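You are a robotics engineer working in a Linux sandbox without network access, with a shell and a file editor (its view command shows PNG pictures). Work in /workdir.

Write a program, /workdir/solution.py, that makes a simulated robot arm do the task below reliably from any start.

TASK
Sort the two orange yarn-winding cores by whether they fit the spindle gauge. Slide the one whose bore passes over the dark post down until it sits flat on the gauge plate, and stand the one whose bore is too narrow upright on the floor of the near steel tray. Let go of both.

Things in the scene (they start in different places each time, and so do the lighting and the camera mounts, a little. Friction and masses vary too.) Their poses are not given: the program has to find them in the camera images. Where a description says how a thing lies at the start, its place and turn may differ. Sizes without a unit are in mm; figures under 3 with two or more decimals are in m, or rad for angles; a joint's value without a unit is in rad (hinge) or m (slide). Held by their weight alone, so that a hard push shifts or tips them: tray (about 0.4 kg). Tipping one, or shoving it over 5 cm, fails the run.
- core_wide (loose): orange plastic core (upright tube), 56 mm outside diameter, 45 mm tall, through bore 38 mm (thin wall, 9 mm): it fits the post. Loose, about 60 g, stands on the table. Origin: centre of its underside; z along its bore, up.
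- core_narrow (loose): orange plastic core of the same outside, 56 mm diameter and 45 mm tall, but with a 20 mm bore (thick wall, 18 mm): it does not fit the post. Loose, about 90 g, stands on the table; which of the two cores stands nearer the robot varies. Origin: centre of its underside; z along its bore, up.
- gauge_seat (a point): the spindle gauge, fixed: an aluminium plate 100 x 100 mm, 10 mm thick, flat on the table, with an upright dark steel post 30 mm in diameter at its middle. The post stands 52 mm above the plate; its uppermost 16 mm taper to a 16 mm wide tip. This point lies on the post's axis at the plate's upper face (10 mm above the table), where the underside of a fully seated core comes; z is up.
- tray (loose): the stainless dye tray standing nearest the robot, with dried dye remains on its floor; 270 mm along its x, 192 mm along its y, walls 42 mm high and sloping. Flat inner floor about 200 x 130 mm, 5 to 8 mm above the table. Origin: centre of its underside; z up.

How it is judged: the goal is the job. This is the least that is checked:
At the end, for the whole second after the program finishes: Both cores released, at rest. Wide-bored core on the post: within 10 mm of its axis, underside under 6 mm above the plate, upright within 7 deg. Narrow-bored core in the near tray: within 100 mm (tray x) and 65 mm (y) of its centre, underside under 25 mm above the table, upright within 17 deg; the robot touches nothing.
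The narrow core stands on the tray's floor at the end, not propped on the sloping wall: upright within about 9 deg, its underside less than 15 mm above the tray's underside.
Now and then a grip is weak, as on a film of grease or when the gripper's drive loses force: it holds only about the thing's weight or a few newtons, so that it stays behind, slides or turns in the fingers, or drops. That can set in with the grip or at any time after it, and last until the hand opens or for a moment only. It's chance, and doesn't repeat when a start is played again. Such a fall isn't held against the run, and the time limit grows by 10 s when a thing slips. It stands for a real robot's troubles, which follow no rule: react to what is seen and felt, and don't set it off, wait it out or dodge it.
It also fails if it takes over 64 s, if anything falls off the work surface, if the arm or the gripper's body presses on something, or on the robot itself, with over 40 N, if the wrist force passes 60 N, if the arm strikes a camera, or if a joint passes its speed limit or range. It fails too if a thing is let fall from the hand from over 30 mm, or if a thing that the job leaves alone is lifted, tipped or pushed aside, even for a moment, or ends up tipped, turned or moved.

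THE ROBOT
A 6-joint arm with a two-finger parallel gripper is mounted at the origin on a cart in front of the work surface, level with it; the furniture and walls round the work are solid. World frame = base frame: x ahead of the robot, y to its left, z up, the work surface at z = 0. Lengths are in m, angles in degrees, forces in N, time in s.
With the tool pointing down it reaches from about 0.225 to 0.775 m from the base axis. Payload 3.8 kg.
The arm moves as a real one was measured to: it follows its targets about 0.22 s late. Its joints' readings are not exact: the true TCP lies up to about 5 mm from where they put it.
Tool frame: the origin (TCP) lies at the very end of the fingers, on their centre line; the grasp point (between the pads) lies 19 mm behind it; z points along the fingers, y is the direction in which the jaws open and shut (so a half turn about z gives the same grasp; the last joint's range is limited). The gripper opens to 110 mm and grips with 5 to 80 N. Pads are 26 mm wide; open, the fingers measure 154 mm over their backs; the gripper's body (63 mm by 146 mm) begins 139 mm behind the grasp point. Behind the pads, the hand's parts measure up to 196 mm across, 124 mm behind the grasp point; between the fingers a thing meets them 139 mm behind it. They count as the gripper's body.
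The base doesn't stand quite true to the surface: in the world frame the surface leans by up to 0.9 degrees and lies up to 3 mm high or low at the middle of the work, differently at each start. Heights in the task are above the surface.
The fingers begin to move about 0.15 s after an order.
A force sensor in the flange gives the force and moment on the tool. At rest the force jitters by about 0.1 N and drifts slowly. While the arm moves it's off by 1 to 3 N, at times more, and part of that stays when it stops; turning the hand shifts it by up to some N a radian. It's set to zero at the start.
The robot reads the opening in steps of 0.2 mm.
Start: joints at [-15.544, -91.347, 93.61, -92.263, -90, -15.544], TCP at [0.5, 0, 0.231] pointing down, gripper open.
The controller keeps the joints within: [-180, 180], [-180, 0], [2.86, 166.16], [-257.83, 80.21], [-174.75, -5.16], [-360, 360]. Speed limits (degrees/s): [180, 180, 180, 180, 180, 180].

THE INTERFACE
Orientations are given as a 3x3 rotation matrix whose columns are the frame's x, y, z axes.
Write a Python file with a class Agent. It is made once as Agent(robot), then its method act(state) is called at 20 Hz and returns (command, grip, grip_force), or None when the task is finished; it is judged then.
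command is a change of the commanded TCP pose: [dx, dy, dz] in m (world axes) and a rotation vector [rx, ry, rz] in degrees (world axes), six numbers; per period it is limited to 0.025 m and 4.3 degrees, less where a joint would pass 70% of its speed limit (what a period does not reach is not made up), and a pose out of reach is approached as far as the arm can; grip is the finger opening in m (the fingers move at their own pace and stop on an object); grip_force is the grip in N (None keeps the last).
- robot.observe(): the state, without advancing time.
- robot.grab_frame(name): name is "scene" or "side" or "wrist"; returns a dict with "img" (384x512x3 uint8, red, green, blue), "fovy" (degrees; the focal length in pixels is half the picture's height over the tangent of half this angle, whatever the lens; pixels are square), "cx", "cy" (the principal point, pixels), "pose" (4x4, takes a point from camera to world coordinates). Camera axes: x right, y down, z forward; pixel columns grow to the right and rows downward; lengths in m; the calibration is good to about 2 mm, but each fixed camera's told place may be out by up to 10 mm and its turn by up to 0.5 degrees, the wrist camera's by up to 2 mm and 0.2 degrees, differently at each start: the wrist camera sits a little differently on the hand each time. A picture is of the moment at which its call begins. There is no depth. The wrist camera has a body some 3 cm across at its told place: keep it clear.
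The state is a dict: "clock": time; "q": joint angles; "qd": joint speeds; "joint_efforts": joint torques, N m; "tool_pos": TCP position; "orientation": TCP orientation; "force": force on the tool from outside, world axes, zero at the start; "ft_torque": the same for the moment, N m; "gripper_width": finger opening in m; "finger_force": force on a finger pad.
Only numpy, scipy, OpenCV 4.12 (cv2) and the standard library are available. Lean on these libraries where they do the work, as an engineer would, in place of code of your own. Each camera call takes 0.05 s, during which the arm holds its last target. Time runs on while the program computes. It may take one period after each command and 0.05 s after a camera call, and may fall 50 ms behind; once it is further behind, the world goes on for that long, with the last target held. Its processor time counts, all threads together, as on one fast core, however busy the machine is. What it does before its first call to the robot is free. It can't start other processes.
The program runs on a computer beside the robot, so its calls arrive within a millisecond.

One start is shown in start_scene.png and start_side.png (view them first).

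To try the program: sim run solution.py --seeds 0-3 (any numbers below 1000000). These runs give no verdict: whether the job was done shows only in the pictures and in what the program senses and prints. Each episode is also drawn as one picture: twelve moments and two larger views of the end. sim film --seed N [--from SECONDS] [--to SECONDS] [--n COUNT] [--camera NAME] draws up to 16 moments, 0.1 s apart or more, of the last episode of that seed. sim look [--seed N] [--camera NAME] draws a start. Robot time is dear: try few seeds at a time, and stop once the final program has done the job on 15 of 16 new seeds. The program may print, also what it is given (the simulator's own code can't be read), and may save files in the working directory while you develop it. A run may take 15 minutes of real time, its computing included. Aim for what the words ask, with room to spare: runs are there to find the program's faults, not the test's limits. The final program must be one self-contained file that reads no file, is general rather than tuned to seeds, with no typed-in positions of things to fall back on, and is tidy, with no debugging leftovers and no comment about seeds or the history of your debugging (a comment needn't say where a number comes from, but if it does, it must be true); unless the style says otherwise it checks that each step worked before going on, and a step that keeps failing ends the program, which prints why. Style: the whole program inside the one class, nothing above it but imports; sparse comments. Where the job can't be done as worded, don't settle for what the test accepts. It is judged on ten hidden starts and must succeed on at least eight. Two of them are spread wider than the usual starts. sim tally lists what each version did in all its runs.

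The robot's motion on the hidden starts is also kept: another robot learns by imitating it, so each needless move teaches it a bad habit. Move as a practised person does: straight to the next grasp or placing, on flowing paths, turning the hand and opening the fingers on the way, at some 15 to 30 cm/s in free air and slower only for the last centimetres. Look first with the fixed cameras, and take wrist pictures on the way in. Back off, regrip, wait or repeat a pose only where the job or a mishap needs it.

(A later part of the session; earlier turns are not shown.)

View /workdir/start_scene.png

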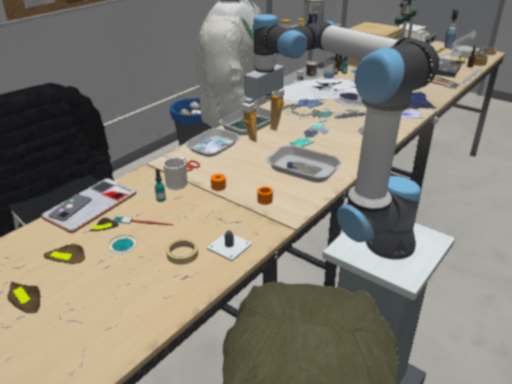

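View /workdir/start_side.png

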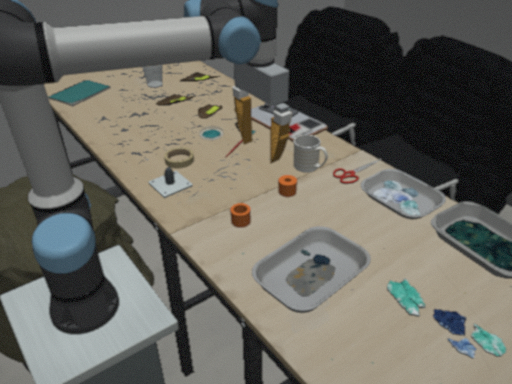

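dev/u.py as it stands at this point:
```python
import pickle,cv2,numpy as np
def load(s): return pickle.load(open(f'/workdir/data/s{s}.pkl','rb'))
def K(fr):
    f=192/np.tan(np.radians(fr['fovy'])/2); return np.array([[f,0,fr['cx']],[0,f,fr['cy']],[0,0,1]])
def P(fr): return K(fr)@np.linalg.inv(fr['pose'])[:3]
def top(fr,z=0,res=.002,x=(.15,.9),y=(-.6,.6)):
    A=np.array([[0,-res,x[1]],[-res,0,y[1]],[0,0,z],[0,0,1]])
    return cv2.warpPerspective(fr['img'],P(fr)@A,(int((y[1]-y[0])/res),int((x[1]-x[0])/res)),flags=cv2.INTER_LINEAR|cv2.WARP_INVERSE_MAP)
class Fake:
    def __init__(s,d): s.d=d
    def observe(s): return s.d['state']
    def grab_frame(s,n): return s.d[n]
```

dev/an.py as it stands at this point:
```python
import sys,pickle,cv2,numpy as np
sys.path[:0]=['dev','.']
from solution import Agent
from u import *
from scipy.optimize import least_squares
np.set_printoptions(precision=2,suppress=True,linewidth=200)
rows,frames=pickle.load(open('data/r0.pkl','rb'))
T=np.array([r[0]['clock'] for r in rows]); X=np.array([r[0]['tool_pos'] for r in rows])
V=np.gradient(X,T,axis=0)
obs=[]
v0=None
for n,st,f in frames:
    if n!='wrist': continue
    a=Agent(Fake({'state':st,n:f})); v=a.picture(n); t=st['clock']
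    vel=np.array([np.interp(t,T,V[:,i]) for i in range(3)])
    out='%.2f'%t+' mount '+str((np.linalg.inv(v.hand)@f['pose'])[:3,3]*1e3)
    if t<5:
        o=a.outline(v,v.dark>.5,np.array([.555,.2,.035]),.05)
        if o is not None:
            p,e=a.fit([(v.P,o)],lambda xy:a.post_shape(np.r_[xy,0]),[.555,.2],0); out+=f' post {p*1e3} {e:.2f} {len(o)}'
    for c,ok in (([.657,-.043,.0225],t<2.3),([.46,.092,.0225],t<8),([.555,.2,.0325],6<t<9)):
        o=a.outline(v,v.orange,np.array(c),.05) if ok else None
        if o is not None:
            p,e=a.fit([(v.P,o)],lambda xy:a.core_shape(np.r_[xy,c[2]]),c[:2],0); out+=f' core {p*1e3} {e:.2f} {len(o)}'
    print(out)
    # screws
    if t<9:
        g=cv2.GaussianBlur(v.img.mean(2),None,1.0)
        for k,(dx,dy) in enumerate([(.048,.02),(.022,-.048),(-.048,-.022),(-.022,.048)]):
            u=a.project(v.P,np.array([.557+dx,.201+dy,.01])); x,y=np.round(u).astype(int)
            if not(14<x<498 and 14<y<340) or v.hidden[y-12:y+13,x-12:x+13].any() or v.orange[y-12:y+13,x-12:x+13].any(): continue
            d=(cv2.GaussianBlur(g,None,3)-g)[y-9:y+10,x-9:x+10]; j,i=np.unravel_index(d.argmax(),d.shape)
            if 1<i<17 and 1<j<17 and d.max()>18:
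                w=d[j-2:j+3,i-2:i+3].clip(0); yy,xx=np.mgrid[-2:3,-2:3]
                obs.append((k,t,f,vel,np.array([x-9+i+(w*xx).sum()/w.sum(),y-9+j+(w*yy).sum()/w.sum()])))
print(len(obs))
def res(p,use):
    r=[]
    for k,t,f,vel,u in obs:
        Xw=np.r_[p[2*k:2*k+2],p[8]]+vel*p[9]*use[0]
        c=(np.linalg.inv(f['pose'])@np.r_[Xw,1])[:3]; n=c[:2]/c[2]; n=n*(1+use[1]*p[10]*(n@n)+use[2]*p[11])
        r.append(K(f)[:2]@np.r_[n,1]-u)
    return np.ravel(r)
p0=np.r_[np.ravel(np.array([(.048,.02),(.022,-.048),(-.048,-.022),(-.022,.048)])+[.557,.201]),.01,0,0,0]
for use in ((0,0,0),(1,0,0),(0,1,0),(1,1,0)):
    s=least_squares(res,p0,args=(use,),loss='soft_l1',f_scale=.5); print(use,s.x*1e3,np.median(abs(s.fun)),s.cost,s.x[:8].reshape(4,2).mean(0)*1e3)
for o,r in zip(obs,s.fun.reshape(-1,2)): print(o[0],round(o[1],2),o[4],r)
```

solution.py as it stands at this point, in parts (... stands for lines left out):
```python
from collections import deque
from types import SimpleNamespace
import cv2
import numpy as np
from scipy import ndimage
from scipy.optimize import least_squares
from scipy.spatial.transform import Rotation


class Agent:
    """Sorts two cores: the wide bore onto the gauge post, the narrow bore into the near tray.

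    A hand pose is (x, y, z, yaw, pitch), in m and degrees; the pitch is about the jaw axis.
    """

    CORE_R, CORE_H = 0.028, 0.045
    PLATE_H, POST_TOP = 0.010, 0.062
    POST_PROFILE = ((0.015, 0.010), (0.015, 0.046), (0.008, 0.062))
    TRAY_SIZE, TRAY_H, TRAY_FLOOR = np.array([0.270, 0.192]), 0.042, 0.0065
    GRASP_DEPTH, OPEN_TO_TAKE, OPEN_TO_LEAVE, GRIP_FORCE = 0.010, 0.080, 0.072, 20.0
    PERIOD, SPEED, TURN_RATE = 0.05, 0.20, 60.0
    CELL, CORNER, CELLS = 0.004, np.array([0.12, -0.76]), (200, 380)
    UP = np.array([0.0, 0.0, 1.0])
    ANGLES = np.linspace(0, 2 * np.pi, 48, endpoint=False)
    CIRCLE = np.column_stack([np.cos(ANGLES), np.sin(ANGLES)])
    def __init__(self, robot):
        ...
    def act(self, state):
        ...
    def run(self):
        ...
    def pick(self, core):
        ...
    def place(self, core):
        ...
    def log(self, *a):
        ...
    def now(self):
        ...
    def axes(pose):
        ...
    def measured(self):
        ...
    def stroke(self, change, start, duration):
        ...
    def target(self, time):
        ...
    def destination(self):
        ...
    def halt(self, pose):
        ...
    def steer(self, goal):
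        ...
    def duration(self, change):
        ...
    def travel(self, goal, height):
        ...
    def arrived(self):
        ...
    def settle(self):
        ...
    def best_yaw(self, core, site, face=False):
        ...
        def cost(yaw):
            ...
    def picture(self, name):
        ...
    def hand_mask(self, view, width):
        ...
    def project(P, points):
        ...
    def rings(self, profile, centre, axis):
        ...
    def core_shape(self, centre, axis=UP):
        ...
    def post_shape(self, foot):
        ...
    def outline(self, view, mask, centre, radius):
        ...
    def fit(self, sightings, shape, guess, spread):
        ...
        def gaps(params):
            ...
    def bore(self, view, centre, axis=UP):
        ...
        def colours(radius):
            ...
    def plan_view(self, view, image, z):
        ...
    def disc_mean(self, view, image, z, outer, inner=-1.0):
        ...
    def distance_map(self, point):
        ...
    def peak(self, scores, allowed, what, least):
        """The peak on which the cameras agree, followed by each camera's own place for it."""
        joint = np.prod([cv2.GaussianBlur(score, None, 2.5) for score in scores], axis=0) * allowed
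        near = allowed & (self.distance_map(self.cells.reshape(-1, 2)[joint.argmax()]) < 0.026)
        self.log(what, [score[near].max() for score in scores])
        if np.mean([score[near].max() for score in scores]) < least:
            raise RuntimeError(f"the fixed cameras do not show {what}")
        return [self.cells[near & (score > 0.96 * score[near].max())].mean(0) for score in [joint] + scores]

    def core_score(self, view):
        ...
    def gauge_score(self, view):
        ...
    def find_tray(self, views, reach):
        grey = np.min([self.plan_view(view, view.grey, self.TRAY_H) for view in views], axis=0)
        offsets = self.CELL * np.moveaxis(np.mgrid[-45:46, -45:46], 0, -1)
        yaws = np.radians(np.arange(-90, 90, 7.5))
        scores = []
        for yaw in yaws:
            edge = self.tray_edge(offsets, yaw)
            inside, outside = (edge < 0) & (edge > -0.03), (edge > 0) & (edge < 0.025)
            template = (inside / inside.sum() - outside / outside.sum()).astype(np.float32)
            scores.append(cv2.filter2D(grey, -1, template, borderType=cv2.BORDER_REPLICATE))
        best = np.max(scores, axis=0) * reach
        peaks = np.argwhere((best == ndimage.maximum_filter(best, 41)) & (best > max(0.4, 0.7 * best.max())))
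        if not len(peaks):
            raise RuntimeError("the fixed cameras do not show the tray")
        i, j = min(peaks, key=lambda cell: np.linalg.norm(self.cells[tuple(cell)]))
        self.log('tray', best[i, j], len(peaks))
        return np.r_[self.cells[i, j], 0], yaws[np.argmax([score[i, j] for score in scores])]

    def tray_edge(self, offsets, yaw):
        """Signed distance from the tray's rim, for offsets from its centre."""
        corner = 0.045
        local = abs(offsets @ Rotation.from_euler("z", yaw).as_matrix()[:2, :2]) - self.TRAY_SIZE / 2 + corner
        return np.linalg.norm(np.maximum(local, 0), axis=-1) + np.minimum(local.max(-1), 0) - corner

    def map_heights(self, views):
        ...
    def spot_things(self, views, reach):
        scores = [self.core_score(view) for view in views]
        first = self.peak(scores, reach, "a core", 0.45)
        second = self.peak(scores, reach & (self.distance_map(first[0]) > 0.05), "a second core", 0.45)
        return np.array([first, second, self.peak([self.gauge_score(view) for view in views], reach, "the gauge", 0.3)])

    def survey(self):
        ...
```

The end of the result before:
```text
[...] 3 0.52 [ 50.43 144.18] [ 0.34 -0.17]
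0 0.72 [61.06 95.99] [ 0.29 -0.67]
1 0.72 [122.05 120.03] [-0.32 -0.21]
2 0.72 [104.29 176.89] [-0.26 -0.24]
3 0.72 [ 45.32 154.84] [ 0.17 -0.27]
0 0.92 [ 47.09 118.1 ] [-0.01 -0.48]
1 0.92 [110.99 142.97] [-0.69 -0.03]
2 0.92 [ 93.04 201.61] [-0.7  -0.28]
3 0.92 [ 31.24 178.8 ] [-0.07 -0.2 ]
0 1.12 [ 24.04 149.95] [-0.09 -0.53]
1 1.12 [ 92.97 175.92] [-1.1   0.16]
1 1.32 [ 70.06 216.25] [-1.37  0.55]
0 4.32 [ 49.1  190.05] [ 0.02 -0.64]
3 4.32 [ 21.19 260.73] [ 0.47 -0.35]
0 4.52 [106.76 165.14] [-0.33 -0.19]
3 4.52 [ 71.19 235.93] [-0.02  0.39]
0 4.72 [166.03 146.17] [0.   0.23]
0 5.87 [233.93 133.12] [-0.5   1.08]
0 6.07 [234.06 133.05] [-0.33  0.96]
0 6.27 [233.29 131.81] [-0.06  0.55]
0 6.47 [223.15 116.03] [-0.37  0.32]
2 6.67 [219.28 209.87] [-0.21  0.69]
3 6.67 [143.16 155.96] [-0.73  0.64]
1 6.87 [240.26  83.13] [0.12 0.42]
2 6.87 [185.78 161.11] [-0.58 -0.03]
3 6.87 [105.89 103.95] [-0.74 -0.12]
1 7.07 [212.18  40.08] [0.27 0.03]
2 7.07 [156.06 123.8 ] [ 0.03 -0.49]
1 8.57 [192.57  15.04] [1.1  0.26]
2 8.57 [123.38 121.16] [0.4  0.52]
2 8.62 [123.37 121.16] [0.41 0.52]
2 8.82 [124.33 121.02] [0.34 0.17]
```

```bash
cd /workdir; cat > solution.py <<'E'
from collections import deque
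from types import SimpleNamespace

import cv2
import numpy as np
from scipy import ndimage
from scipy.optimize import least_squares
from scipy.spatial.transform import Rotation


class Agent:
    """Sorts two cores: the wide bore onto the gauge post, the narrow bore into the near tray.

    A hand pose is (x, y, z, yaw, pitch) in m and degrees; the pitch is about the jaw axis.
    The steps of the job are generators that yield once per control period.
    """

    CORE_R, CORE_H = 0.028, 0.045
    PLATE_H, POST_TOP = 0.010, 0.062
    POST_PROFILE = ((0.015, 0.010), (0.015, 0.046), (0.008, 0.062))
    TRAY_SIZE, TRAY_H, TRAY_FLOOR = np.array([0.270, 0.192]), 0.042, 0.0065
    OPEN_TO_TAKE, OPEN_TO_LEAVE, GRIP_FORCE = 0.080, 0.074, 20.0
    PERIOD, SPEED, TURN_RATE, HEADROOM, TRIES = 0.05, 0.23, 70.0, 0.02, 5
    CELL, CORNER, CELLS = 0.004, np.array([0.12, -0.76]), (200, 380)
    UP = np.array([0.0, 0.0, 1.0])
    ANGLES = np.linspace(0, 2 * np.pi, 64, endpoint=False)
    CIRCLE = np.column_stack([np.cos(ANGLES), np.sin(ANGLES)])

    class Mishap(Exception):
        """A step went wrong in a way that a new grasp can put right."""

    def __init__(self, robot):
        cv2.setNumThreads(1)
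        self.cells = self.CORNER + self.CELL * np.moveaxis(np.indices(self.CELLS), 0, -1)
        self.reach = abs(self.distance_map(np.zeros(2)) - 0.51) < 0.3
        self.robot = robot
        self.state = robot.observe()
        self.origin = self.sent = self.measured()
        self.strokes = []
        self.opening = self.state["gripper_width"]
        self.post_sightings = deque(maxlen=4)
        self.job = self.run()

    def act(self, state):
        self.state = state
        try:
            next(self.job)
        except StopIteration:
            return None
        except RuntimeError as reason:
            print("Stopped:", reason)
            return None
        step = self.target(self.now() + self.PERIOD) - self.sent
        step /= max(1.0, np.linalg.norm(step[:3]) / 0.024, np.linalg.norm(step[3:]) / 4.2)
        turn = Rotation.from_matrix(self.axes(self.sent[3:] + step[3:]) @ self.axes(self.sent[3:]).T)
        self.sent = self.sent + step
        return np.r_[step[:3], turn.as_rotvec(degrees=True)], self.opening, self.GRIP_FORCE

    def log(self, *a):
        pass

    # The job

    def run(self):
        self.survey()
        for core in self.cores:
            for _ in range(self.TRIES):
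                try:
                    yield from self.pick(core)
                    yield from self.deliver(core)
                except self.Mishap as mishap:
                    print("Recovering:", mishap)
                    yield from self.recover(core)
                yield from self.locate(core)
                if self.in_place(core):
                    break
            else:
                raise RuntimeError(f"a core is still not in its place after {self.TRIES} tries")
            self.rise(core.centre[2] + self.CORE_H / 2 + 2 * self.HEADROOM)
        yield from self.settle()

    def in_place(self, core):
        underside = core.centre - self.CORE_H / 2 * self.UP
        self.log('in_place', core.centre, core.axis, underside - (self.gauge if core.wide else self.tray))
        if core.axis[2] < np.cos(np.radians(6)):
            return False
        if core.wide:
            offset = underside - self.gauge
            return np.linalg.norm(offset[:2]) < 0.010 and offset[2] < self.PLATE_H + 0.008
        return self.tray_edge(underside[:2] - self.tray[:2]) < -0.06

    def pick(self, core):
        """Flies to the core, correcting the aim from wrist pictures, and grips it."""
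        angles = self.grasp_angles(core)
        depth = self.axes(angles)[:, 2] * 0.010 if abs(angles[1]) < 35 else 0.007 * (core.axis - self.UP)
        grasp = lambda: np.r_[core.centre + depth, angles]
        hover = max(self.clear_height(core, core.centre), core.centre[2] + self.CORE_R + self.HEADROOM)
        if np.all(abs(grasp() - self.destination()) < [0.006, 0.006, 1, 3, 3]):
            hover = self.destination()[2]
        self.opening = self.OPEN_TO_TAKE
        arrival = self.travel(grasp(), hover)
        sightings, bore = deque(maxlen=2), None
        descending = False
        while self.now() < arrival + 0.1:
            view = self.picture("wrist")
            if self.track(core, view, sightings):
                bore = self.bore(view, core.centre, core.axis)
                self.steer(grasp(), height=descending)
            for _ in range(3):
                if sightings and not descending and self.now() > arrival - 0.35:
                    descending = True
                    self.steer(grasp(), height=True, duration=0.8)
                yield
        if not sightings:
            raise self.Mishap("the core is not where it was expected")
        self.steer(grasp(), height=True, duration=0.3 if descending else 0.8)
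        self.check_bore(core, bore)
        rest = self.state["force"]
        while not self.arrived(0.004):
            if np.linalg.norm(self.state["force"] - rest) > 10:
                raise self.Mishap("the fingers met something on the way down")
            yield
        self.opening = 0.0
        deadline = self.now() + 0.8
        while not (self.holding() and self.state["finger_force"] > 0.7 * self.GRIP_FORCE):
            if self.now() > deadline:
                raise self.Mishap("the fingers got no firm hold")
            yield
        turn = self.state["orientation"]
        core.grip = turn.T @ (core.centre - self.state["tool_pos"]) * [1, 0, 1]
        core.grip_axis = turn.T @ core.axis
        self.surface = core.centre[2] - self.CORE_H / 2 if not core.moved else self.surface
        core.moved = True

    def check_bore(self, core, bore):
        self.log('bore', bore)
        if core.moved or core.wide == (bore > 0.15):
            return
        if core is not self.cores[0]:
            raise RuntimeError("both cores show the same bore")
        for each in self.cores:
            each.wide = not each.wide

    def holding(self):
        return 0.042 < self.state["gripper_width"] < 0.062

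    def upright_pitch(self, core):
        """The hand's pitch at which the held core stands upright."""
        return np.degrees(np.arctan2(core.grip_axis[0], -core.grip_axis[2]))

    def deliver(self, core):
        pitch = self.upright_pitch(core)
        if abs(pitch) > 10:
            yield from self.set_down(core)
            return
        if core.wide:
            site = lambda: self.gauge + self.PLATE_H * self.UP
        else:
            site = lambda: self.tray_spot + (self.surface + self.TRAY_FLOOR) * self.UP
        angles = self.best_angles(core, site(), [(yaw, pitch) for yaw in self.yaws()], self.destination())
        goal = lambda: self.placing_pose(core, site(), angles)
        arrival = self.travel(goal(), self.clear_height(core, site()) + self.CORE_H / 2 - core.grip[2] * -1)
        first, misses = None, 0
        while self.now() < arrival - 0.3:
            view = self.picture("wrist")
            misses = 0 if self.track_grip(core, view) else misses + 1
            first = core.grip if first is None and not misses else first
            if misses > 2 or (first is not None and np.linalg.norm(core.grip - first) > 0.006):
                raise self.Mishap("the core has shifted in the fingers")
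            if core.wide:
                self.track_post(view)
            self.steer(goal())
            for _ in range(3):
                if not self.holding():
                    raise self.Mishap("the core has slipped out")
                if self.now() < arrival - 0.3:
                    yield
        if core.wide and not self.post_sightings:
            raise self.Mishap("the wrist camera did not find the post")
        yield from self.lower(core, goal, on_post=core.wide)
        yield from self.release(core)
        self.rise(self.clear_height(core, core.centre) + self.CORE_H)
        yield from self.wait(0.3)

    def placing_pose(self, core, site, angles):
        return np.r_[site + self.CORE_H / 2 * self.UP - self.axes(angles) @ core.grip, angles]

    def lower(self, core, goal, on_post=False, margin=0.006):
        """Lowers the held core until it is felt to stand, giving way to the side if it rubs the post."""
        for _ in range(4):
            drop = max(0.0, self.destination()[2] - goal()[2] - margin)
            duration = 0.3 + drop / 0.1
            end = self.stroke([0, 0, -drop, 0, 0], duration)
            creep = max(0.0, self.destination()[2] - goal()[2] + 0.008)
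            self.stroke([0, 0, -creep, 0, 0], 0.3 + creep / 0.02, start=end - 0.3)
            if on_post and drop > 0.05:
                yield from self.wait(0.15)
                self.track_post(self.picture("wrist"))
                self.steer(goal())
            forces = deque(maxlen=12)
            while not self.arrived():
                forces.append(self.state["force"])
                push = forces[-1] - np.median(forces, axis=0)
                if not self.holding():
                    raise self.Mishap("the core has slipped out")
                if push[2] > 3.5 or np.linalg.norm(push) > 7:
                    break
                yield
            self.halt(self.measured())
            self.log('touch', self.measured() - goal(), push)
            if self.measured()[2] < goal()[2] + (0.009 if on_post else 0.02):
                return
            aside = np.linalg.norm(push[:2])
            if not on_post or aside < 1.5:
                break
            self.stroke(np.r_[0.0025 * push[:2] / aside, 0.002, 0, 0], 0.2)
            yield from self.wait(0.3)
        raise self.Mishap("the core is blocked on the way down")

    def release(self, core):
        core.centre = self.state["tool_pos"] + self.state["orientation"] @ core.grip
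        core.axis = self.UP
        self.opening = self.OPEN_TO_LEAVE
        deadline = self.now() + 1.5
        while self.state["gripper_width"] < self.opening - 0.012:
            if self.now() > deadline:
                raise RuntimeError("the fingers do not open")
            yield

    # Recovery

    def recover(self, core):
        self.halt(self.sent if self.opening == 0 else self.measured())
        if self.opening == 0 and core.moved:
            yield from self.wait(0.25)
            self.track_grip(core, self.picture("wrist"))
            try:
                if self.holding():
                    yield from self.set_down(core)
                    return
            except self.Mishap as mishap:
                print("Recovering:", mishap)
                self.halt(self.measured())
                if self.holding():
                    raise RuntimeError("the core cannot be set down")
        self.opening = self.OPEN_TO_TAKE
        yield from self.wait(0.4)

    def set_down(self, core):
        """Stands the held core on the nearest free patch of table, for a new grasp."""
        pitch = self.upright_pitch(core)
        here = self.destination()
        centre = here[:3] + self.axes(here[3:]) @ core.grip
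        room = ndimage.distance_transform_edt(self.obstacles(core) == 0) * self.CELL
        free = self.table & (room > 0.04) & (abs(self.distance_map(np.zeros(2)) - 0.53) < (0.21 if abs(pitch) < 10 else 0.07))
        cost = np.where(free, self.distance_map(centre) - (abs(pitch) > 10) * 2 * room.clip(0, 0.09), np.inf)
        site = np.r_[self.cells.reshape(-1, 2)[cost.argmin()], self.surface]
        if abs(pitch) < 10 and cost.min() < self.CELL:
            goal = np.r_[here[:2], self.placing_pose(core, site, here[3:])[2], here[3:]]
        else:
            angles = self.best_angles(core, site, [(yaw, pitch) for yaw in self.yaws(180)])
            goal = self.placing_pose(core, site, angles)
            arrival = self.travel(goal, self.clear_height(core, site) + goal[2] - site[2] + 0.015)
            while self.now() < arrival - 0.2 and self.holding():
                yield
        yield from self.lower(core, lambda: goal, margin=0.012)
        yield from self.release(core)
        yield from self.wait(0.2)

    def locate(self, core):
        """Finds a core that has left the hand, moving to look from above if it is not plainly in view."""
        view = self.picture("wrist")
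        if core.axis[2] > 0.999 and self.track(core, view, []) and core.centre[2] < self.surface + 0.042:
            return
        overhead = False
        for _ in range(8):
            before = core.centre
            if not self.glimpse(core, view):
                self.search(core)
            elif overhead and self.fit_any_pose(core, view):
                if np.linalg.norm(core.centre - before) < 0.003:
                    return
                yield from self.wait(0.3)
                view = self.picture("wrist")
                continue
            yaw = np.clip(self.destination()[3], -90, 90)
            spot = core.centre[:2] + 0.05 * self.axes((yaw, 0))[:2, 0]
            spot *= np.clip(np.linalg.norm(spot), 0.28, 0.75) / np.linalg.norm(spot)
            self.travel(np.r_[spot, 0, yaw, 0], max(0.14, self.clear_height(core, spot)))
            yield from self.settle()
            view, overhead = self.picture("wrist"), True
        raise RuntimeError("the core cannot be found at rest")

    def glimpse(self, core, view):
        """Takes the largest orange blob in a wrist picture, the other core aside, for this core."""
        count, _, stats, pixels = cv2.connectedComponentsWithStats(view.orange.astype(np.uint8))
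        to_plane = np.linalg.inv(view.P @ [[1, 0, 0], [0, 1, 0], [0, 0, 0.03], [0, 0, 1]])
        for blob in 1 + np.argsort(-stats[1:, cv2.CC_STAT_AREA]):
            centre = np.r_[cv2.perspectiveTransform(pixels[blob][None, None], to_plane)[0, 0], 0.03]
            if stats[blob, cv2.CC_STAT_AREA] > 500 and np.linalg.norm(centre - self.other(core).centre) > 0.03:
                if np.linalg.norm(centre - core.centre) > 0.015:
                    core.centre = centre
                return True
        return False

    def search(self, core):
        views = [self.picture(name) for name in ("scene", "side")]
        allowed = self.reach & (self.distance_map(self.other(core).centre) > 0.05)
        score = sum(self.core_score(view) for view in views) * allowed
        if score.max() > 0.6:
            core.centre = np.r_[self.cells.reshape(-1, 2)[score.argmax()], self.CORE_H / 2]

    def fit_any_pose(self, core, view):
        outline = self.outline(view, view.orange, core.centre, 0.05)
        if outline is None:
            return False
        axis = lambda params: Rotation.from_rotvec(np.r_[params[3:] / self.CORE_R, 0]).apply(self.UP)
        starts = [(0, 0)] + [tilt * self.CORE_R * way for tilt in (0.5, 1.5) for way in self.CIRCLE[::16]]
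        fits = [self.fit([(view.P, outline)], lambda params: self.core_shape(params[:3], axis(params)),
                         np.r_[core.centre[:2], self.surface + 0.028, start], [0.1, 0.1, 0.01, 0.1, 0.1])
                for start in starts]
        params, misfit = min(fits, key=lambda fit: fit[1])
        core.centre, core.axis = params[:3], axis(params) * np.sign(axis(params)[2])
        self.log('any', core.centre, core.axis, [fit[1] for fit in fits])
        if core.axis[2] > np.cos(np.radians(5)):
            core.axis = self.UP
        return misfit < 0.8

    # Choosing how to hold the hand and how high to fly

    def other(self, core):
        return self.cores[core is self.cores[0]]

    def obstacles(self, core):
        other = self.other(core).centre
        return np.maximum(self.heights, (self.distance_map(other) < self.CORE_R) * (other[2] + self.CORE_H / 2 - self.surface))

    def clear_height(self, core, point):
        """A height that clears everything on the straight way from here to a point."""
        corridor = np.zeros(self.CELLS, np.uint8)
        ends = [np.round((p[:2] - self.CORNER) / self.CELL).astype(int)[::-1].tolist() for p in (self.destination(), point)]
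        cv2.line(corridor, *ends, 1, round(0.14 / self.CELL))
        return self.surface + (self.obstacles(core) * corridor).max() + self.HEADROOM

    def yaws(self, limit=100):
        return np.r_[self.destination()[3], np.arange(-limit, limit + 1, 5.0)]

    def grasp_angles(self, core):
        if core.axis[2] > 0.999:
            return self.best_angles(core, core.centre, [(yaw, 0) for yaw in self.yaws()], core.centre)
        # A leaning core is gripped along its axis. For a lying one the hand goes half way, to turn it up.
        if core.axis[2] < 0.3:
            ends = [core.axis, -core.axis]
            core.axis = min(ends, key=lambda end: abs(np.linalg.norm(core.centre[:2] + 0.25 * end[:2]) - 0.5))
        lean = np.degrees(np.arccos(core.axis[2]))
        pitch = lean if lean < 30 else max(30.0, lean / 2)
        heading = np.degrees(np.arctan2(core.axis[1], core.axis[0]))
        return self.best_angles(core, core.centre, [(heading, pitch), (heading % 360 - 180, -pitch)])

    def best_angles(self, core, site, options, source=None):
        """The least turn that leaves the fingers room; a wide core's hand also faces the gauge from `source`."""
        heights = self.obstacles(core) * (self.distance_map(site) > 0.02)
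        room = np.minimum(ndimage.distance_transform_edt(heights < 0.02) * self.CELL,
                          ndimage.distance_transform_edt(heights < 0.08) * self.CELL - 0.03)
        fingers = np.array([(x, y) for x in (-0.013, 0, 0.013) for y in (-0.052, -0.04, 0.04, 0.052)])
        way = self.gauge[:2] - source[:2] if core.wide and source is not None else None
        now = self.destination()[3]

        def cost(angles):
            level = self.axes((angles[0], 0))[:2, :2]
            index = (site[:2] + fingers @ level.T - self.CORNER) / self.CELL
            clearance = ndimage.map_coordinates(room, index.T, order=1, mode="nearest").min()
            total = abs(angles[0] - now) / 90 + 200 * max(0, 0.02 - clearance)
            if way is not None:
                total += 1.5 * max(0, 0.45 + level[:, 0] @ way / np.linalg.norm(way))
            if abs(angles[1]) > 10:
                wrist = site[:2] - 0.35 * self.axes(angles)[:2, 2]
                total += 30 * max(0, abs(np.linalg.norm(wrist) - 0.52) - 0.12)
            return total

        return np.array(min(options, key=cost), float)

    # Motion: the target is a sum of smooth strokes that overlap in time

    def now(self):
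        return self.robot.observe()["clock"]

    @staticmethod
    def axes(angles):
        return Rotation.from_euler("ZY", angles, degrees=True).as_matrix() * [-1, 1, -1]

    def measured(self):
        yaw, pitch, _ = Rotation.from_matrix(self.state["orientation"] * [-1, 1, -1]).as_euler("ZYX", degrees=True)
        return np.r_[self.state["tool_pos"], yaw, pitch]

    def stroke(self, change, duration=None, start=None):
        change = np.asarray(change, float)
        if duration is None:
            duration = 0.3 + max(np.linalg.norm(change[:3]) / self.SPEED, np.linalg.norm(change[3:]) / self.TURN_RATE)
        start = self.now() if start is None else start
        self.strokes.append((change, start, duration))
        return start + duration

    def target(self, time):
        return self.origin + sum(change * (1 - np.cos(np.pi * np.clip((time - start) / duration, 0, 1))) / 2
                                 for change, start, duration in self.strokes)

    def destination(self):
        return self.target(np.inf)

    def halt(self, pose):
        self.origin, self.strokes = np.r_[pose[:3], self.sent[3:]], []

    def steer(self, goal, height=False, duration=None):
        change = (goal - self.destination()) * [1, 1, height, 1, 1]
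        if np.linalg.norm(change) > 0.0002:
            self.stroke(change, duration)

    def rise(self, height):
        climb = height - self.destination()[2]
        return self.stroke([0, 0, climb, 0, 0]) if climb > 0.001 else self.now()

    def travel(self, goal, height):
        """Sets off for a pose at the given height, climbing first; returns the time of arrival."""
        start = self.now()
        start += 0.6 * (self.rise(height) - start)
        return self.stroke(np.r_[goal[:2], height, goal[3:]] - self.destination(), start=start)

    def arrived(self, within=0.002):
        end = max((start + duration for change, start, duration in self.strokes), default=0)
        return self.now() > end + 0.7 or (
            np.all(abs(self.sent - self.destination()) < [0.001, 0.001, 0.001, 0.5, 0.5])
            and np.linalg.norm(self.measured()[:3] - self.destination()[:3]) < within)

    def settle(self):
        while not self.arrived():
            yield

    def wait(self, seconds):
        end = self.now() + seconds
        while self.now() < end - 0.01:
            yield

    # Pictures and shape fitting

    def picture(self, name):
        state = self.robot.observe()
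        frame = self.robot.grab_frame(name)
        img = frame["img"].astype(np.float32)
        focal = img.shape[0] / 2 / np.tan(np.radians(frame["fovy"]) / 2)
        lens = np.array([[focal, 0, frame["cx"]], [0, focal, frame["cy"]], [0, 0, 1]])
        hand = np.eye(4)
        hand[:3, :3], hand[:3, 3] = state["orientation"], state["tool_pos"]
        view = SimpleNamespace(img=img, focal=focal, P=lens @ np.linalg.inv(frame["pose"])[:3], hand=hand)
        red, green, blue = cv2.split(cv2.GaussianBlur(img, (3, 3), 0.6))
        value, warmth = np.maximum(red, blue), red - blue
        view.saturation = warmth / (value + 8)
        view.hidden = self.finger_mask(view, state["gripper_width"])
        wood = (view.saturation > 0.12) & (view.saturation < 0.42) & (value > 80)
        wood_value, wood_warmth, wood_saturation = (np.median(a[wood][::7]) for a in (value, warmth, view.saturation))
        view.orange = (view.saturation > wood_saturation + 0.22) & (red - green > 0.2 * warmth) & ~view.hidden
        view.grey = np.clip((0.8 - warmth / wood_warmth) / 0.3, 0, 1)
        view.dark = np.clip((0.75 - value / wood_value) / 0.2, 0, 1) * ~(view.orange | view.hidden)
        return view

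    def finger_mask(self, view, width):
        mask = np.zeros(view.img.shape[:2], np.uint8)
        profile = ((-0.003, 0.002), (0.006, 0.002), (0.026, -0.07), (0.039, -0.13), (-0.003, -0.13))
        for side in (-1, 1):
            corners = np.array([(x, side * (width / 2 + y), z) for x in (-0.016, 0.016) for y, z in profile])
            pixels = self.project(view.P @ view.hand, corners)
            cv2.fillConvexPoly(mask, cv2.convexHull(np.round(pixels).astype(np.int32)), 1)
        return mask > 0

    @staticmethod
    def project(P, points):
        pixels = points @ P[:, :3].T + P[:, 3]
        return pixels[..., :2] / pixels[..., 2:]

    def rings(self, profile, centre, axis):
        across = np.cross(axis, self.UP if abs(axis[2]) < 0.7 else [1, 0, 0])
        across /= np.linalg.norm(across)
        circle = self.CIRCLE @ np.array([across, np.cross(axis, across)])
        return np.vstack([centre + radius * circle + z * axis for radius, z in profile])

    def core_shape(self, centre, axis=UP):
        return self.rings(((self.CORE_R, -self.CORE_H / 2), (self.CORE_R, self.CORE_H / 2)), centre, axis)

    def post_shape(self, foot):
        return self.rings(self.POST_PROFILE, foot, self.UP)

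    def outline(self, view, mask, centre, radius):
        """Sub-pixel points on the visible silhouette of the blob near a point, or None if too little shows."""
        size = radius * view.focal / abs(view.P[2] @ np.r_[centre, 1])
        window = np.zeros(mask.shape, np.uint8)
        cv2.circle(window, np.round(self.project(view.P, centre)).astype(int).tolist(), int(size), 1, -1)
        blob = cv2.morphologyEx(window & mask, cv2.MORPH_OPEN, np.ones((3, 3), np.uint8))
        contours = [c for c in cv2.findContours(blob, cv2.RETR_EXTERNAL, cv2.CHAIN_APPROX_NONE)[0] if len(c) > 60]
        if not contours:
            return None
        contour = np.vstack(contours)
        usable = cv2.polylines(np.zeros_like(blob), [cv2.convexHull(contour)], True, 1, 3)
        usable &= cv2.erode(window & ~view.hidden, np.ones((5, 5), np.uint8), borderValue=0)
        points = contour[:, 0][usable[contour[:, 0, 1], contour[:, 0, 0]] > 0]
        if len(points) < 60:
            return None
        # Core and post hold far less blue than what lies behind them, so the edge is placed in that channel.
        outward = points - contour[:, 0].mean(0)
        outward /= np.linalg.norm(outward, axis=1, keepdims=True)
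        steps = np.linspace(-2.5, 3.5, 13)
        rays = (points[:, None] + outward[:, None] * steps[:, None]).astype(np.float32)
        blue = cv2.remap(view.img, rays, None, cv2.INTER_LINEAR)[..., 2]
        contrast = blue[:, -1] - blue[:, 0]
        edge = steps[-1] - np.trapezoid(blue - blue[:, :1], steps) / np.maximum(contrast, 1)
        points = (points + outward * edge[:, None])[(contrast > 20) & (abs(edge - 0.5) < 2)]
        return points if len(points) >= 60 else None

    def fit(self, sightings, shape, guess, spread):
        """Fits a convex shape to silhouettes; returns its parameters and the misfit in pixels."""
        def gaps(params):
            model = shape(params)
            return np.concatenate([(points @ self.CIRCLE.T - (self.project(P, model) @ self.CIRCLE.T).max(0)).max(1)
                                   for P, points in sightings])

        found = least_squares(lambda params: np.r_[gaps(params), (params - guess) / spread], guess,
                              loss="soft_l1", f_scale=0.5, x_scale=0.003, max_nfev=20, ftol=1e-3).x
        return found, np.percentile(abs(gaps(found)), 80)

    def track(self, core, view, sightings):
        outline = self.outline(view, view.orange, core.centre, 0.048)
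        if outline is None:
            return False
        centre, misfit = self.fit([*sightings, (view.P, outline)], lambda at: self.core_shape(at, core.axis),
                                  core.centre, [0.05, 0.05, 0.004])
        self.log('core', centre, misfit, len(outline))
        if misfit > 1.0 or np.linalg.norm(centre - core.centre) > 0.03:
            return False
        sightings.append((view.P, outline))
        core.centre = centre
        return True

    def track_grip(self, core, view):
        """Measures where the held core sits in the hand."""
        outline = self.outline(view, view.orange, view.hand[:3] @ np.r_[core.grip, 1], 0.046)
        if outline is None:
            return False
        grip, misfit = self.fit([(view.P @ view.hand, outline)], lambda at: self.core_shape(at, core.grip_axis),
                                core.grip, 0.01)
        self.log('grip', grip, misfit, len(outline))
        if misfit < 1.0:
            core.grip = grip
        return misfit < 1.0

    def track_post(self, view):
        outline = self.outline(view, view.dark > 0.5, self.gauge + 0.035 * self.UP, 0.042)
        if outline is None:
            return
        foot, misfit = self.fit([*self.post_sightings, (view.P, outline)], self.post_shape,
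                                np.r_[self.gauge[:2], self.surface], [0.05, 0.05, 0.003])
        self.log('post', foot, misfit, len(outline))
        if misfit < 1.2 and np.linalg.norm(foot - self.gauge) < 0.03:
            self.post_sightings.append((view.P, outline))
            self.gauge = foot

    def bore(self, view, centre, axis=UP):
        """How unlike the end face the picture looks between the two bore radii: high for the wide bore."""
        def colours(radius):
            pixels = self.project(view.P, self.rings([(radius, self.CORE_H / 2)], centre, axis))
            return cv2.remap(view.img, pixels[None].astype(np.float32), None, cv2.INTER_LINEAR)[0]

        face = np.median(colours(0.0235), axis=0)
        return np.median(np.linalg.norm(colours(0.0135) - face, axis=1)) / (np.linalg.norm(face) + 1)

    # The first look: score maps on a grid over the table

    def survey(self):
        views = [self.picture(name) for name in ("scene", "side")]
        self.align(views, self.picture("wrist"))
        first, second, gauge = self.spot_things(views)[:, 0]
        centres = sorted((np.r_[xy, self.CORE_H / 2] for xy in (first, second)),
                         key=lambda centre: -self.bore(views[1], centre))
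        self.cores = [SimpleNamespace(centre=centre, axis=self.UP, wide=wide, moved=False)
                      for centre, wide in zip(centres, (True, False))]
        self.gauge, self.surface = np.r_[gauge, 0], 0.0
        self.find_tray(views)
        self.map_heights(views)

    def align(self, views, wrist):
        """Shifts the fixed cameras to agree with each other and with what the wrist camera sees."""
        spots = self.spot_things(views)[:, 1:]
        core = (wrist.orange, lambda xy: self.core_shape(np.r_[xy, self.CORE_H / 2]))
        post = (wrist.dark > 0.5, lambda xy: self.post_shape(np.r_[xy, 0]))
        errors = []
        for spot, (mask, shape) in zip(spots.mean(1), (core, core, post)):
            outline = self.outline(wrist, mask, np.r_[spot, 0.03], 0.058)
            if outline is not None:
                found, misfit = self.fit([(wrist.P, outline)], shape, spot, 0.1)
                if misfit < 1.5:
                    errors.append(spot - found)
        shifts = np.median(spots - spots.mean(1, keepdims=True), axis=0) + (np.median(errors, axis=0) if errors else 0)
        for view, shift in zip(views, shifts):
            view.P[:, 3] += view.P[:, :2] @ shift

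    def spot_things(self, views):
        scores = [self.core_score(view) for view in views]
        first = self.peak(scores, self.reach, "a core", 0.45)
        second = self.peak(scores, self.reach & (self.distance_map(first[0]) > 0.06), "a second core", 0.45)
        gauge = self.peak([self.gauge_score(view) for view in views], self.reach, "the gauge", 0.3)
        return np.array([first, second, gauge])

    def peak(self, scores, allowed, what, least):
        """The peak on which the cameras agree, followed by each camera's own place for it."""
        joint = np.prod([cv2.GaussianBlur(score, None, 2.5) + 0.1 for score in scores], axis=0) * allowed
        near = allowed & (self.distance_map(self.cells.reshape(-1, 2)[joint.argmax()]) < 0.026)
        if np.mean([score[near].max() for score in scores]) < least:
            raise RuntimeError(f"the fixed cameras do not show {what}")
        return [self.cells[near & (score >= score[near].max() - 0.03)].mean(0) for score in [joint] + scores]

    def core_score(self, view):
        return np.mean([self.disc_mean(view, view.orange, z, self.CORE_R) for z in (0, self.CORE_H)], axis=0)

    def gauge_score(self, view):
        post = np.mean([self.disc_mean(view, view.dark, z, 0.013) for z in (0.012, 0.03, 0.046)], axis=0)
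        plate = self.disc_mean(view, view.grey * (1 - view.dark), self.PLATE_H, 0.048, 0.024)
        table = 1 - self.disc_mean(view, view.grey, self.PLATE_H, 0.10, 0.075)
        return post * plate * table

    def find_tray(self, views):
        grey = np.min([self.plan_view(view, view.grey, self.TRAY_H) for view in views], axis=0)
        offsets = self.CELL * np.moveaxis(np.mgrid[-45:46, -45:46], 0, -1)
        yaws = np.radians(np.arange(-90, 90, 7.5))
        scores = []
        for yaw in yaws:
            edge = self.tray_edge(offsets, yaw)
            inside, outside = (edge < 0) & (edge > -0.03), (edge > 0) & (edge < 0.025)
            template = (inside / inside.sum() - outside / outside.sum()).astype(np.float32)
            scores.append(cv2.filter2D(grey, -1, template, borderType=cv2.BORDER_REPLICATE))
        best = np.max(scores, axis=0) * self.reach
        peaks = np.argwhere((best == ndimage.maximum_filter(best, 41)) & (best > max(0.4, 0.7 * best.max())))
        if not len(peaks):
            raise RuntimeError("the fixed cameras do not show the tray")
        cell = min(map(tuple, peaks), key=lambda cell: np.linalg.norm(self.cells[cell]))
        self.tray, self.tray_yaw = np.r_[self.cells[cell], 0], yaws[np.argmax([score[cell] for score in scores])]
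        # The core is to stand near the middle, a little away from the thickest, bluest dye.
        warmth = self.disc_mean(views[1], views[1].saturation, self.TRAY_FLOOR, 0.012)
        floor = self.tray_edge(self.cells - self.tray[:2]) < -0.04
        along = np.array([np.cos(self.tray_yaw), np.sin(self.tray_yaw), 0])
        dye = self.cells[floor][warmth[floor].argmin()] - self.tray[:2]
        self.tray_spot = self.tray - 0.012 * np.sign(dye @ along[:2]) * along

    def tray_edge(self, offsets, yaw=None):
        """Signed distance from the tray's rim, for offsets from its centre."""
        corner = 0.045
        turn = Rotation.from_euler("z", self.tray_yaw if yaw is None else yaw).as_matrix()[:2, :2]
        local = abs(offsets @ turn) - self.TRAY_SIZE / 2 + corner
        return np.linalg.norm(np.maximum(local, 0), axis=-1) + np.minimum(local.max(-1), 0) - corner

    def map_heights(self, views):
        """Maps the table and the heights of what stands on it, the cores left out."""
        solids = [np.max([view.grey, view.dark, view.hidden], axis=0) for view in views]
        levels = np.arange(0.01, 0.17, 0.015)
        filled = [np.min([self.plan_view(v, s, z) for v, s in zip(views, solids)], axis=0) > 0.5 for z in levels]
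        heights = np.r_[0, levels][np.logical_and.accumulate(filled).sum(0)]
        rim = self.tray_edge(self.cells - self.tray[:2])
        from_post = self.distance_map(self.gauge)
        heights[(rim < 0.03) | (from_post < 0.075)] = 0
        labels = ndimage.label(heights)[0]
        beyond_edge = np.isin(labels, labels[0]) & (labels > 0)
        self.table = ndimage.distance_transform_edt(~beyond_edge) * self.CELL > 0.06
        heights[beyond_edge] = 0
        heights[rim < 0] = self.TRAY_FLOOR
        heights[(rim < 0) & (rim > -0.018)] = self.TRAY_H
        heights[from_post < 0.07] = self.PLATE_H
        heights[from_post < 0.016] = self.POST_TOP
        self.heights = heights

    def plan_view(self, view, image, z):
        """An image resampled onto the grid at a given height."""
        lift = np.array([[0, self.CELL, self.CORNER[0]], [self.CELL, 0, self.CORNER[1]], [0, 0, z], [0, 0, 1]])
        return cv2.warpPerspective(image.astype(np.float32), view.P @ lift, self.CELLS[::-1],
                                   flags=cv2.INTER_LINEAR | cv2.WARP_INVERSE_MAP)

    def disc_mean(self, view, image, z, outer, inner=-1.0):
        n = int(outer / self.CELL)
        radius = self.CELL * np.hypot(*np.mgrid[-n:n + 1, -n:n + 1])
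        disc = ((radius <= outer) & (radius > inner)).astype(np.float32)
        return cv2.filter2D(self.plan_view(view, image, z), -1, disc / disc.sum())

    def distance_map(self, point):
        return np.linalg.norm(self.cells - point[:2], axis=-1)
E
sed -i 's/self.CORE_H \/ 2 - core.grip\[2\] \* -1)/self.CORE_H \/ 2 + core.grip[2])/' solution.py
cat > dev/an.py <<'E'
import sys,pickle,cv2,numpy as np,time
sys.path[:0]=['dev','.']
from solution import Agent
from u import *
np.set_printoptions(precision=1,suppress=True,linewidth=200)
rows,frames=pickle.load(open('data/r0.pkl','rb'))
for n,st,f in frames:
    if n!='wrist': continue
    a=Agent(Fake({'state':st,n:f})); t0=time.time(); v=a.picture(n); t=st['clock']
    out='%.2f %.3f'%(t,time.time()-t0)
    if t<5:
        o=a.outline(v,v.dark>.5,np.array([.56,.198,.04]),.042)
        if o is not None:
            p,e=a.fit([(v.P,o)],a.post_shape,np.array([.555,.2,0]),1); out+=f' post {p*1e3} {e:.2f} {len(o)}'
    for c,ok in (([.657,-.043,.0225],t<2.3),([.46,.092,.0225],t<3 or 6<t<8),([.56,.2,.0325],6<t<9)):
        o=a.outline(v,v.orange,np.array(c),.048) if ok else None
        if o is not None:
            t0=time.time();p,e=a.fit([(v.P,o)],a.core_shape,np.array(c),1); out+=f' core {p*1e3} {e:.2f} {len(o)} {time.time()-t0:.3f}'
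    if st['gripper_width']<.06:
        g=np.array([0,0,-.012]); o=a.outline(v,v.orange,v.hand[:3]@np.r_[g,1],.046)
        if o is not None:
            p,e=a.fit([(v.P@v.hand,o)],a.core_shape,g,.01); out+=f' grip {p*1e3} {e:.2f} {len(o)}'
    print(out)
E
python3 dev/an.py
```

```text
0.10 0.009 post [558.8 203.8  -3.8] 0.20 93 core [658.5 -42.8  21.8] 0.47 149 0.003 core [459.8  93.9  21.5] 0.41 94 0.004
0.32 0.005 post [558.8 203.9  -4. ] 0.21 93 core [658.5 -42.8  21.9] 0.44 149 0.003 core [459.8  93.9  21.5] 0.45 94 0.004
0.52 0.003 post [558.8 204.   -4.1] 0.23 93 core [658.5 -42.8  21.8] 0.40 149 0.003 core [460.   93.7  22.3] 0.44 95 0.003
0.72 0.003 post [558.4 204.2  -4.2] 0.19 95 core [658.  -42.7  23.2] 0.41 149 0.003 core [461.3  92.3  30. ] 0.28 70 0.005
0.92 0.004 post [557.5 204.3  -3.9] 0.23 104 core [657.1 -42.6  26.4] 0.33 151 0.003
1.12 0.003 post [556.4 204.2  -3. ] 0.23 117 core [657.3 -43.2  25.2] 0.27 160 0.004
1.32 0.004 post [555.6 203.5  -0.8] 0.26 84 core [657.4 -43.6  25.2] 0.27 174 0.004
1.52 0.004 core [657.  -43.9  24.5] 0.40 195 0.005
3.07 0.003 grip [ 1.2 -0.2 -9.9] 0.33 142
3.12 0.003 grip [  1.1  -0.2 -10. ] 0.35 142
3.32 0.004 grip [  1.1  -0.2 -10. ] 0.34 142
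3.52 0.003 grip [ 1.1 -0.2 -9.9] 0.32 142
3.72 0.003 grip [ 1.1 -0.2 -9.9] 0.32 142
3.92 0.004 grip [ 1.1 -0.2 -9.9] 0.35 142
4.12 0.003 grip [ 1.1 -0.2 -9.9] 0.35 142
4.32 0.003 post [554.6 202.9  -3.3] 0.39 82 grip [ 1.1 -0.2 -9.9] 0.35 143
4.52 0.003 post [556.8 199.9  -0.4] 0.24 65 grip [  1.1  -0.2 -10. ] 0.39 140
4.72 0.003 grip [ 1.1 -0.2 -9.9] 0.41 139
5.87 0.004
6.07 0.003 core [562.3 195.   35.2] 0.40 189 0.006
6.27 0.003 core [562.4 194.9  35.5] 0.45 220 0.006
6.47 0.003 core [440.2  79.9 -13.4] 1.22 72 0.009 core [562.6 195.1  35.7] 0.38 216 0.005
6.67 0.003 core [459.4  89.6  20.4] 0.60 96 0.004 core [562.7 195.5  36.2] 0.29 221 0.006
6.87 0.003 core [460.8  91.2  22. ] 0.63 145 0.004 core [562.5 196.8  34.4] 0.49 238 0.006
7.07 0.004 core [461.8  91.7  23.8] 0.57 206 0.005 core [562.8 198.   33.4] 0.66 211 0.005
8.57 0.004 core [562.8 198.8  33.5] 0.59 209 0.006 grip [ 0.  -0.2 -9.5] 0.34 138
8.62 0.004 core [562.8 198.8  33.5] 0.57 209 0.006 grip [ 0.  -0.2 -9.5] 0.33 138
8.82 0.005 core [562.7 198.9  33.5] 0.62 209 0.006 grip [ 0.  -0.2 -9.5] 0.35 139
9.02 0.003 grip [-0.  -0.2 -9.5] 0.37 140
9.22 0.003 grip [-0.  -0.2 -9.5] 0.33 137
9.42 0.003 grip [ 0.  -0.2 -9.5] 0.32 140
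9.62 0.006 grip [-0.  -0.2 -9.5] 0.33 140
9.82 0.003 grip [-0.  -0.2 -9.5] 0.31 140
10.02 0.004 grip [-0.  -0.2 -9.5] 0.33 140
10.22 0.006 grip [ 0.  -0.2 -9.5] 0.32 140
10.42 0.004 grip [ 0.2 -0.2 -9.2] 0.32 140
```

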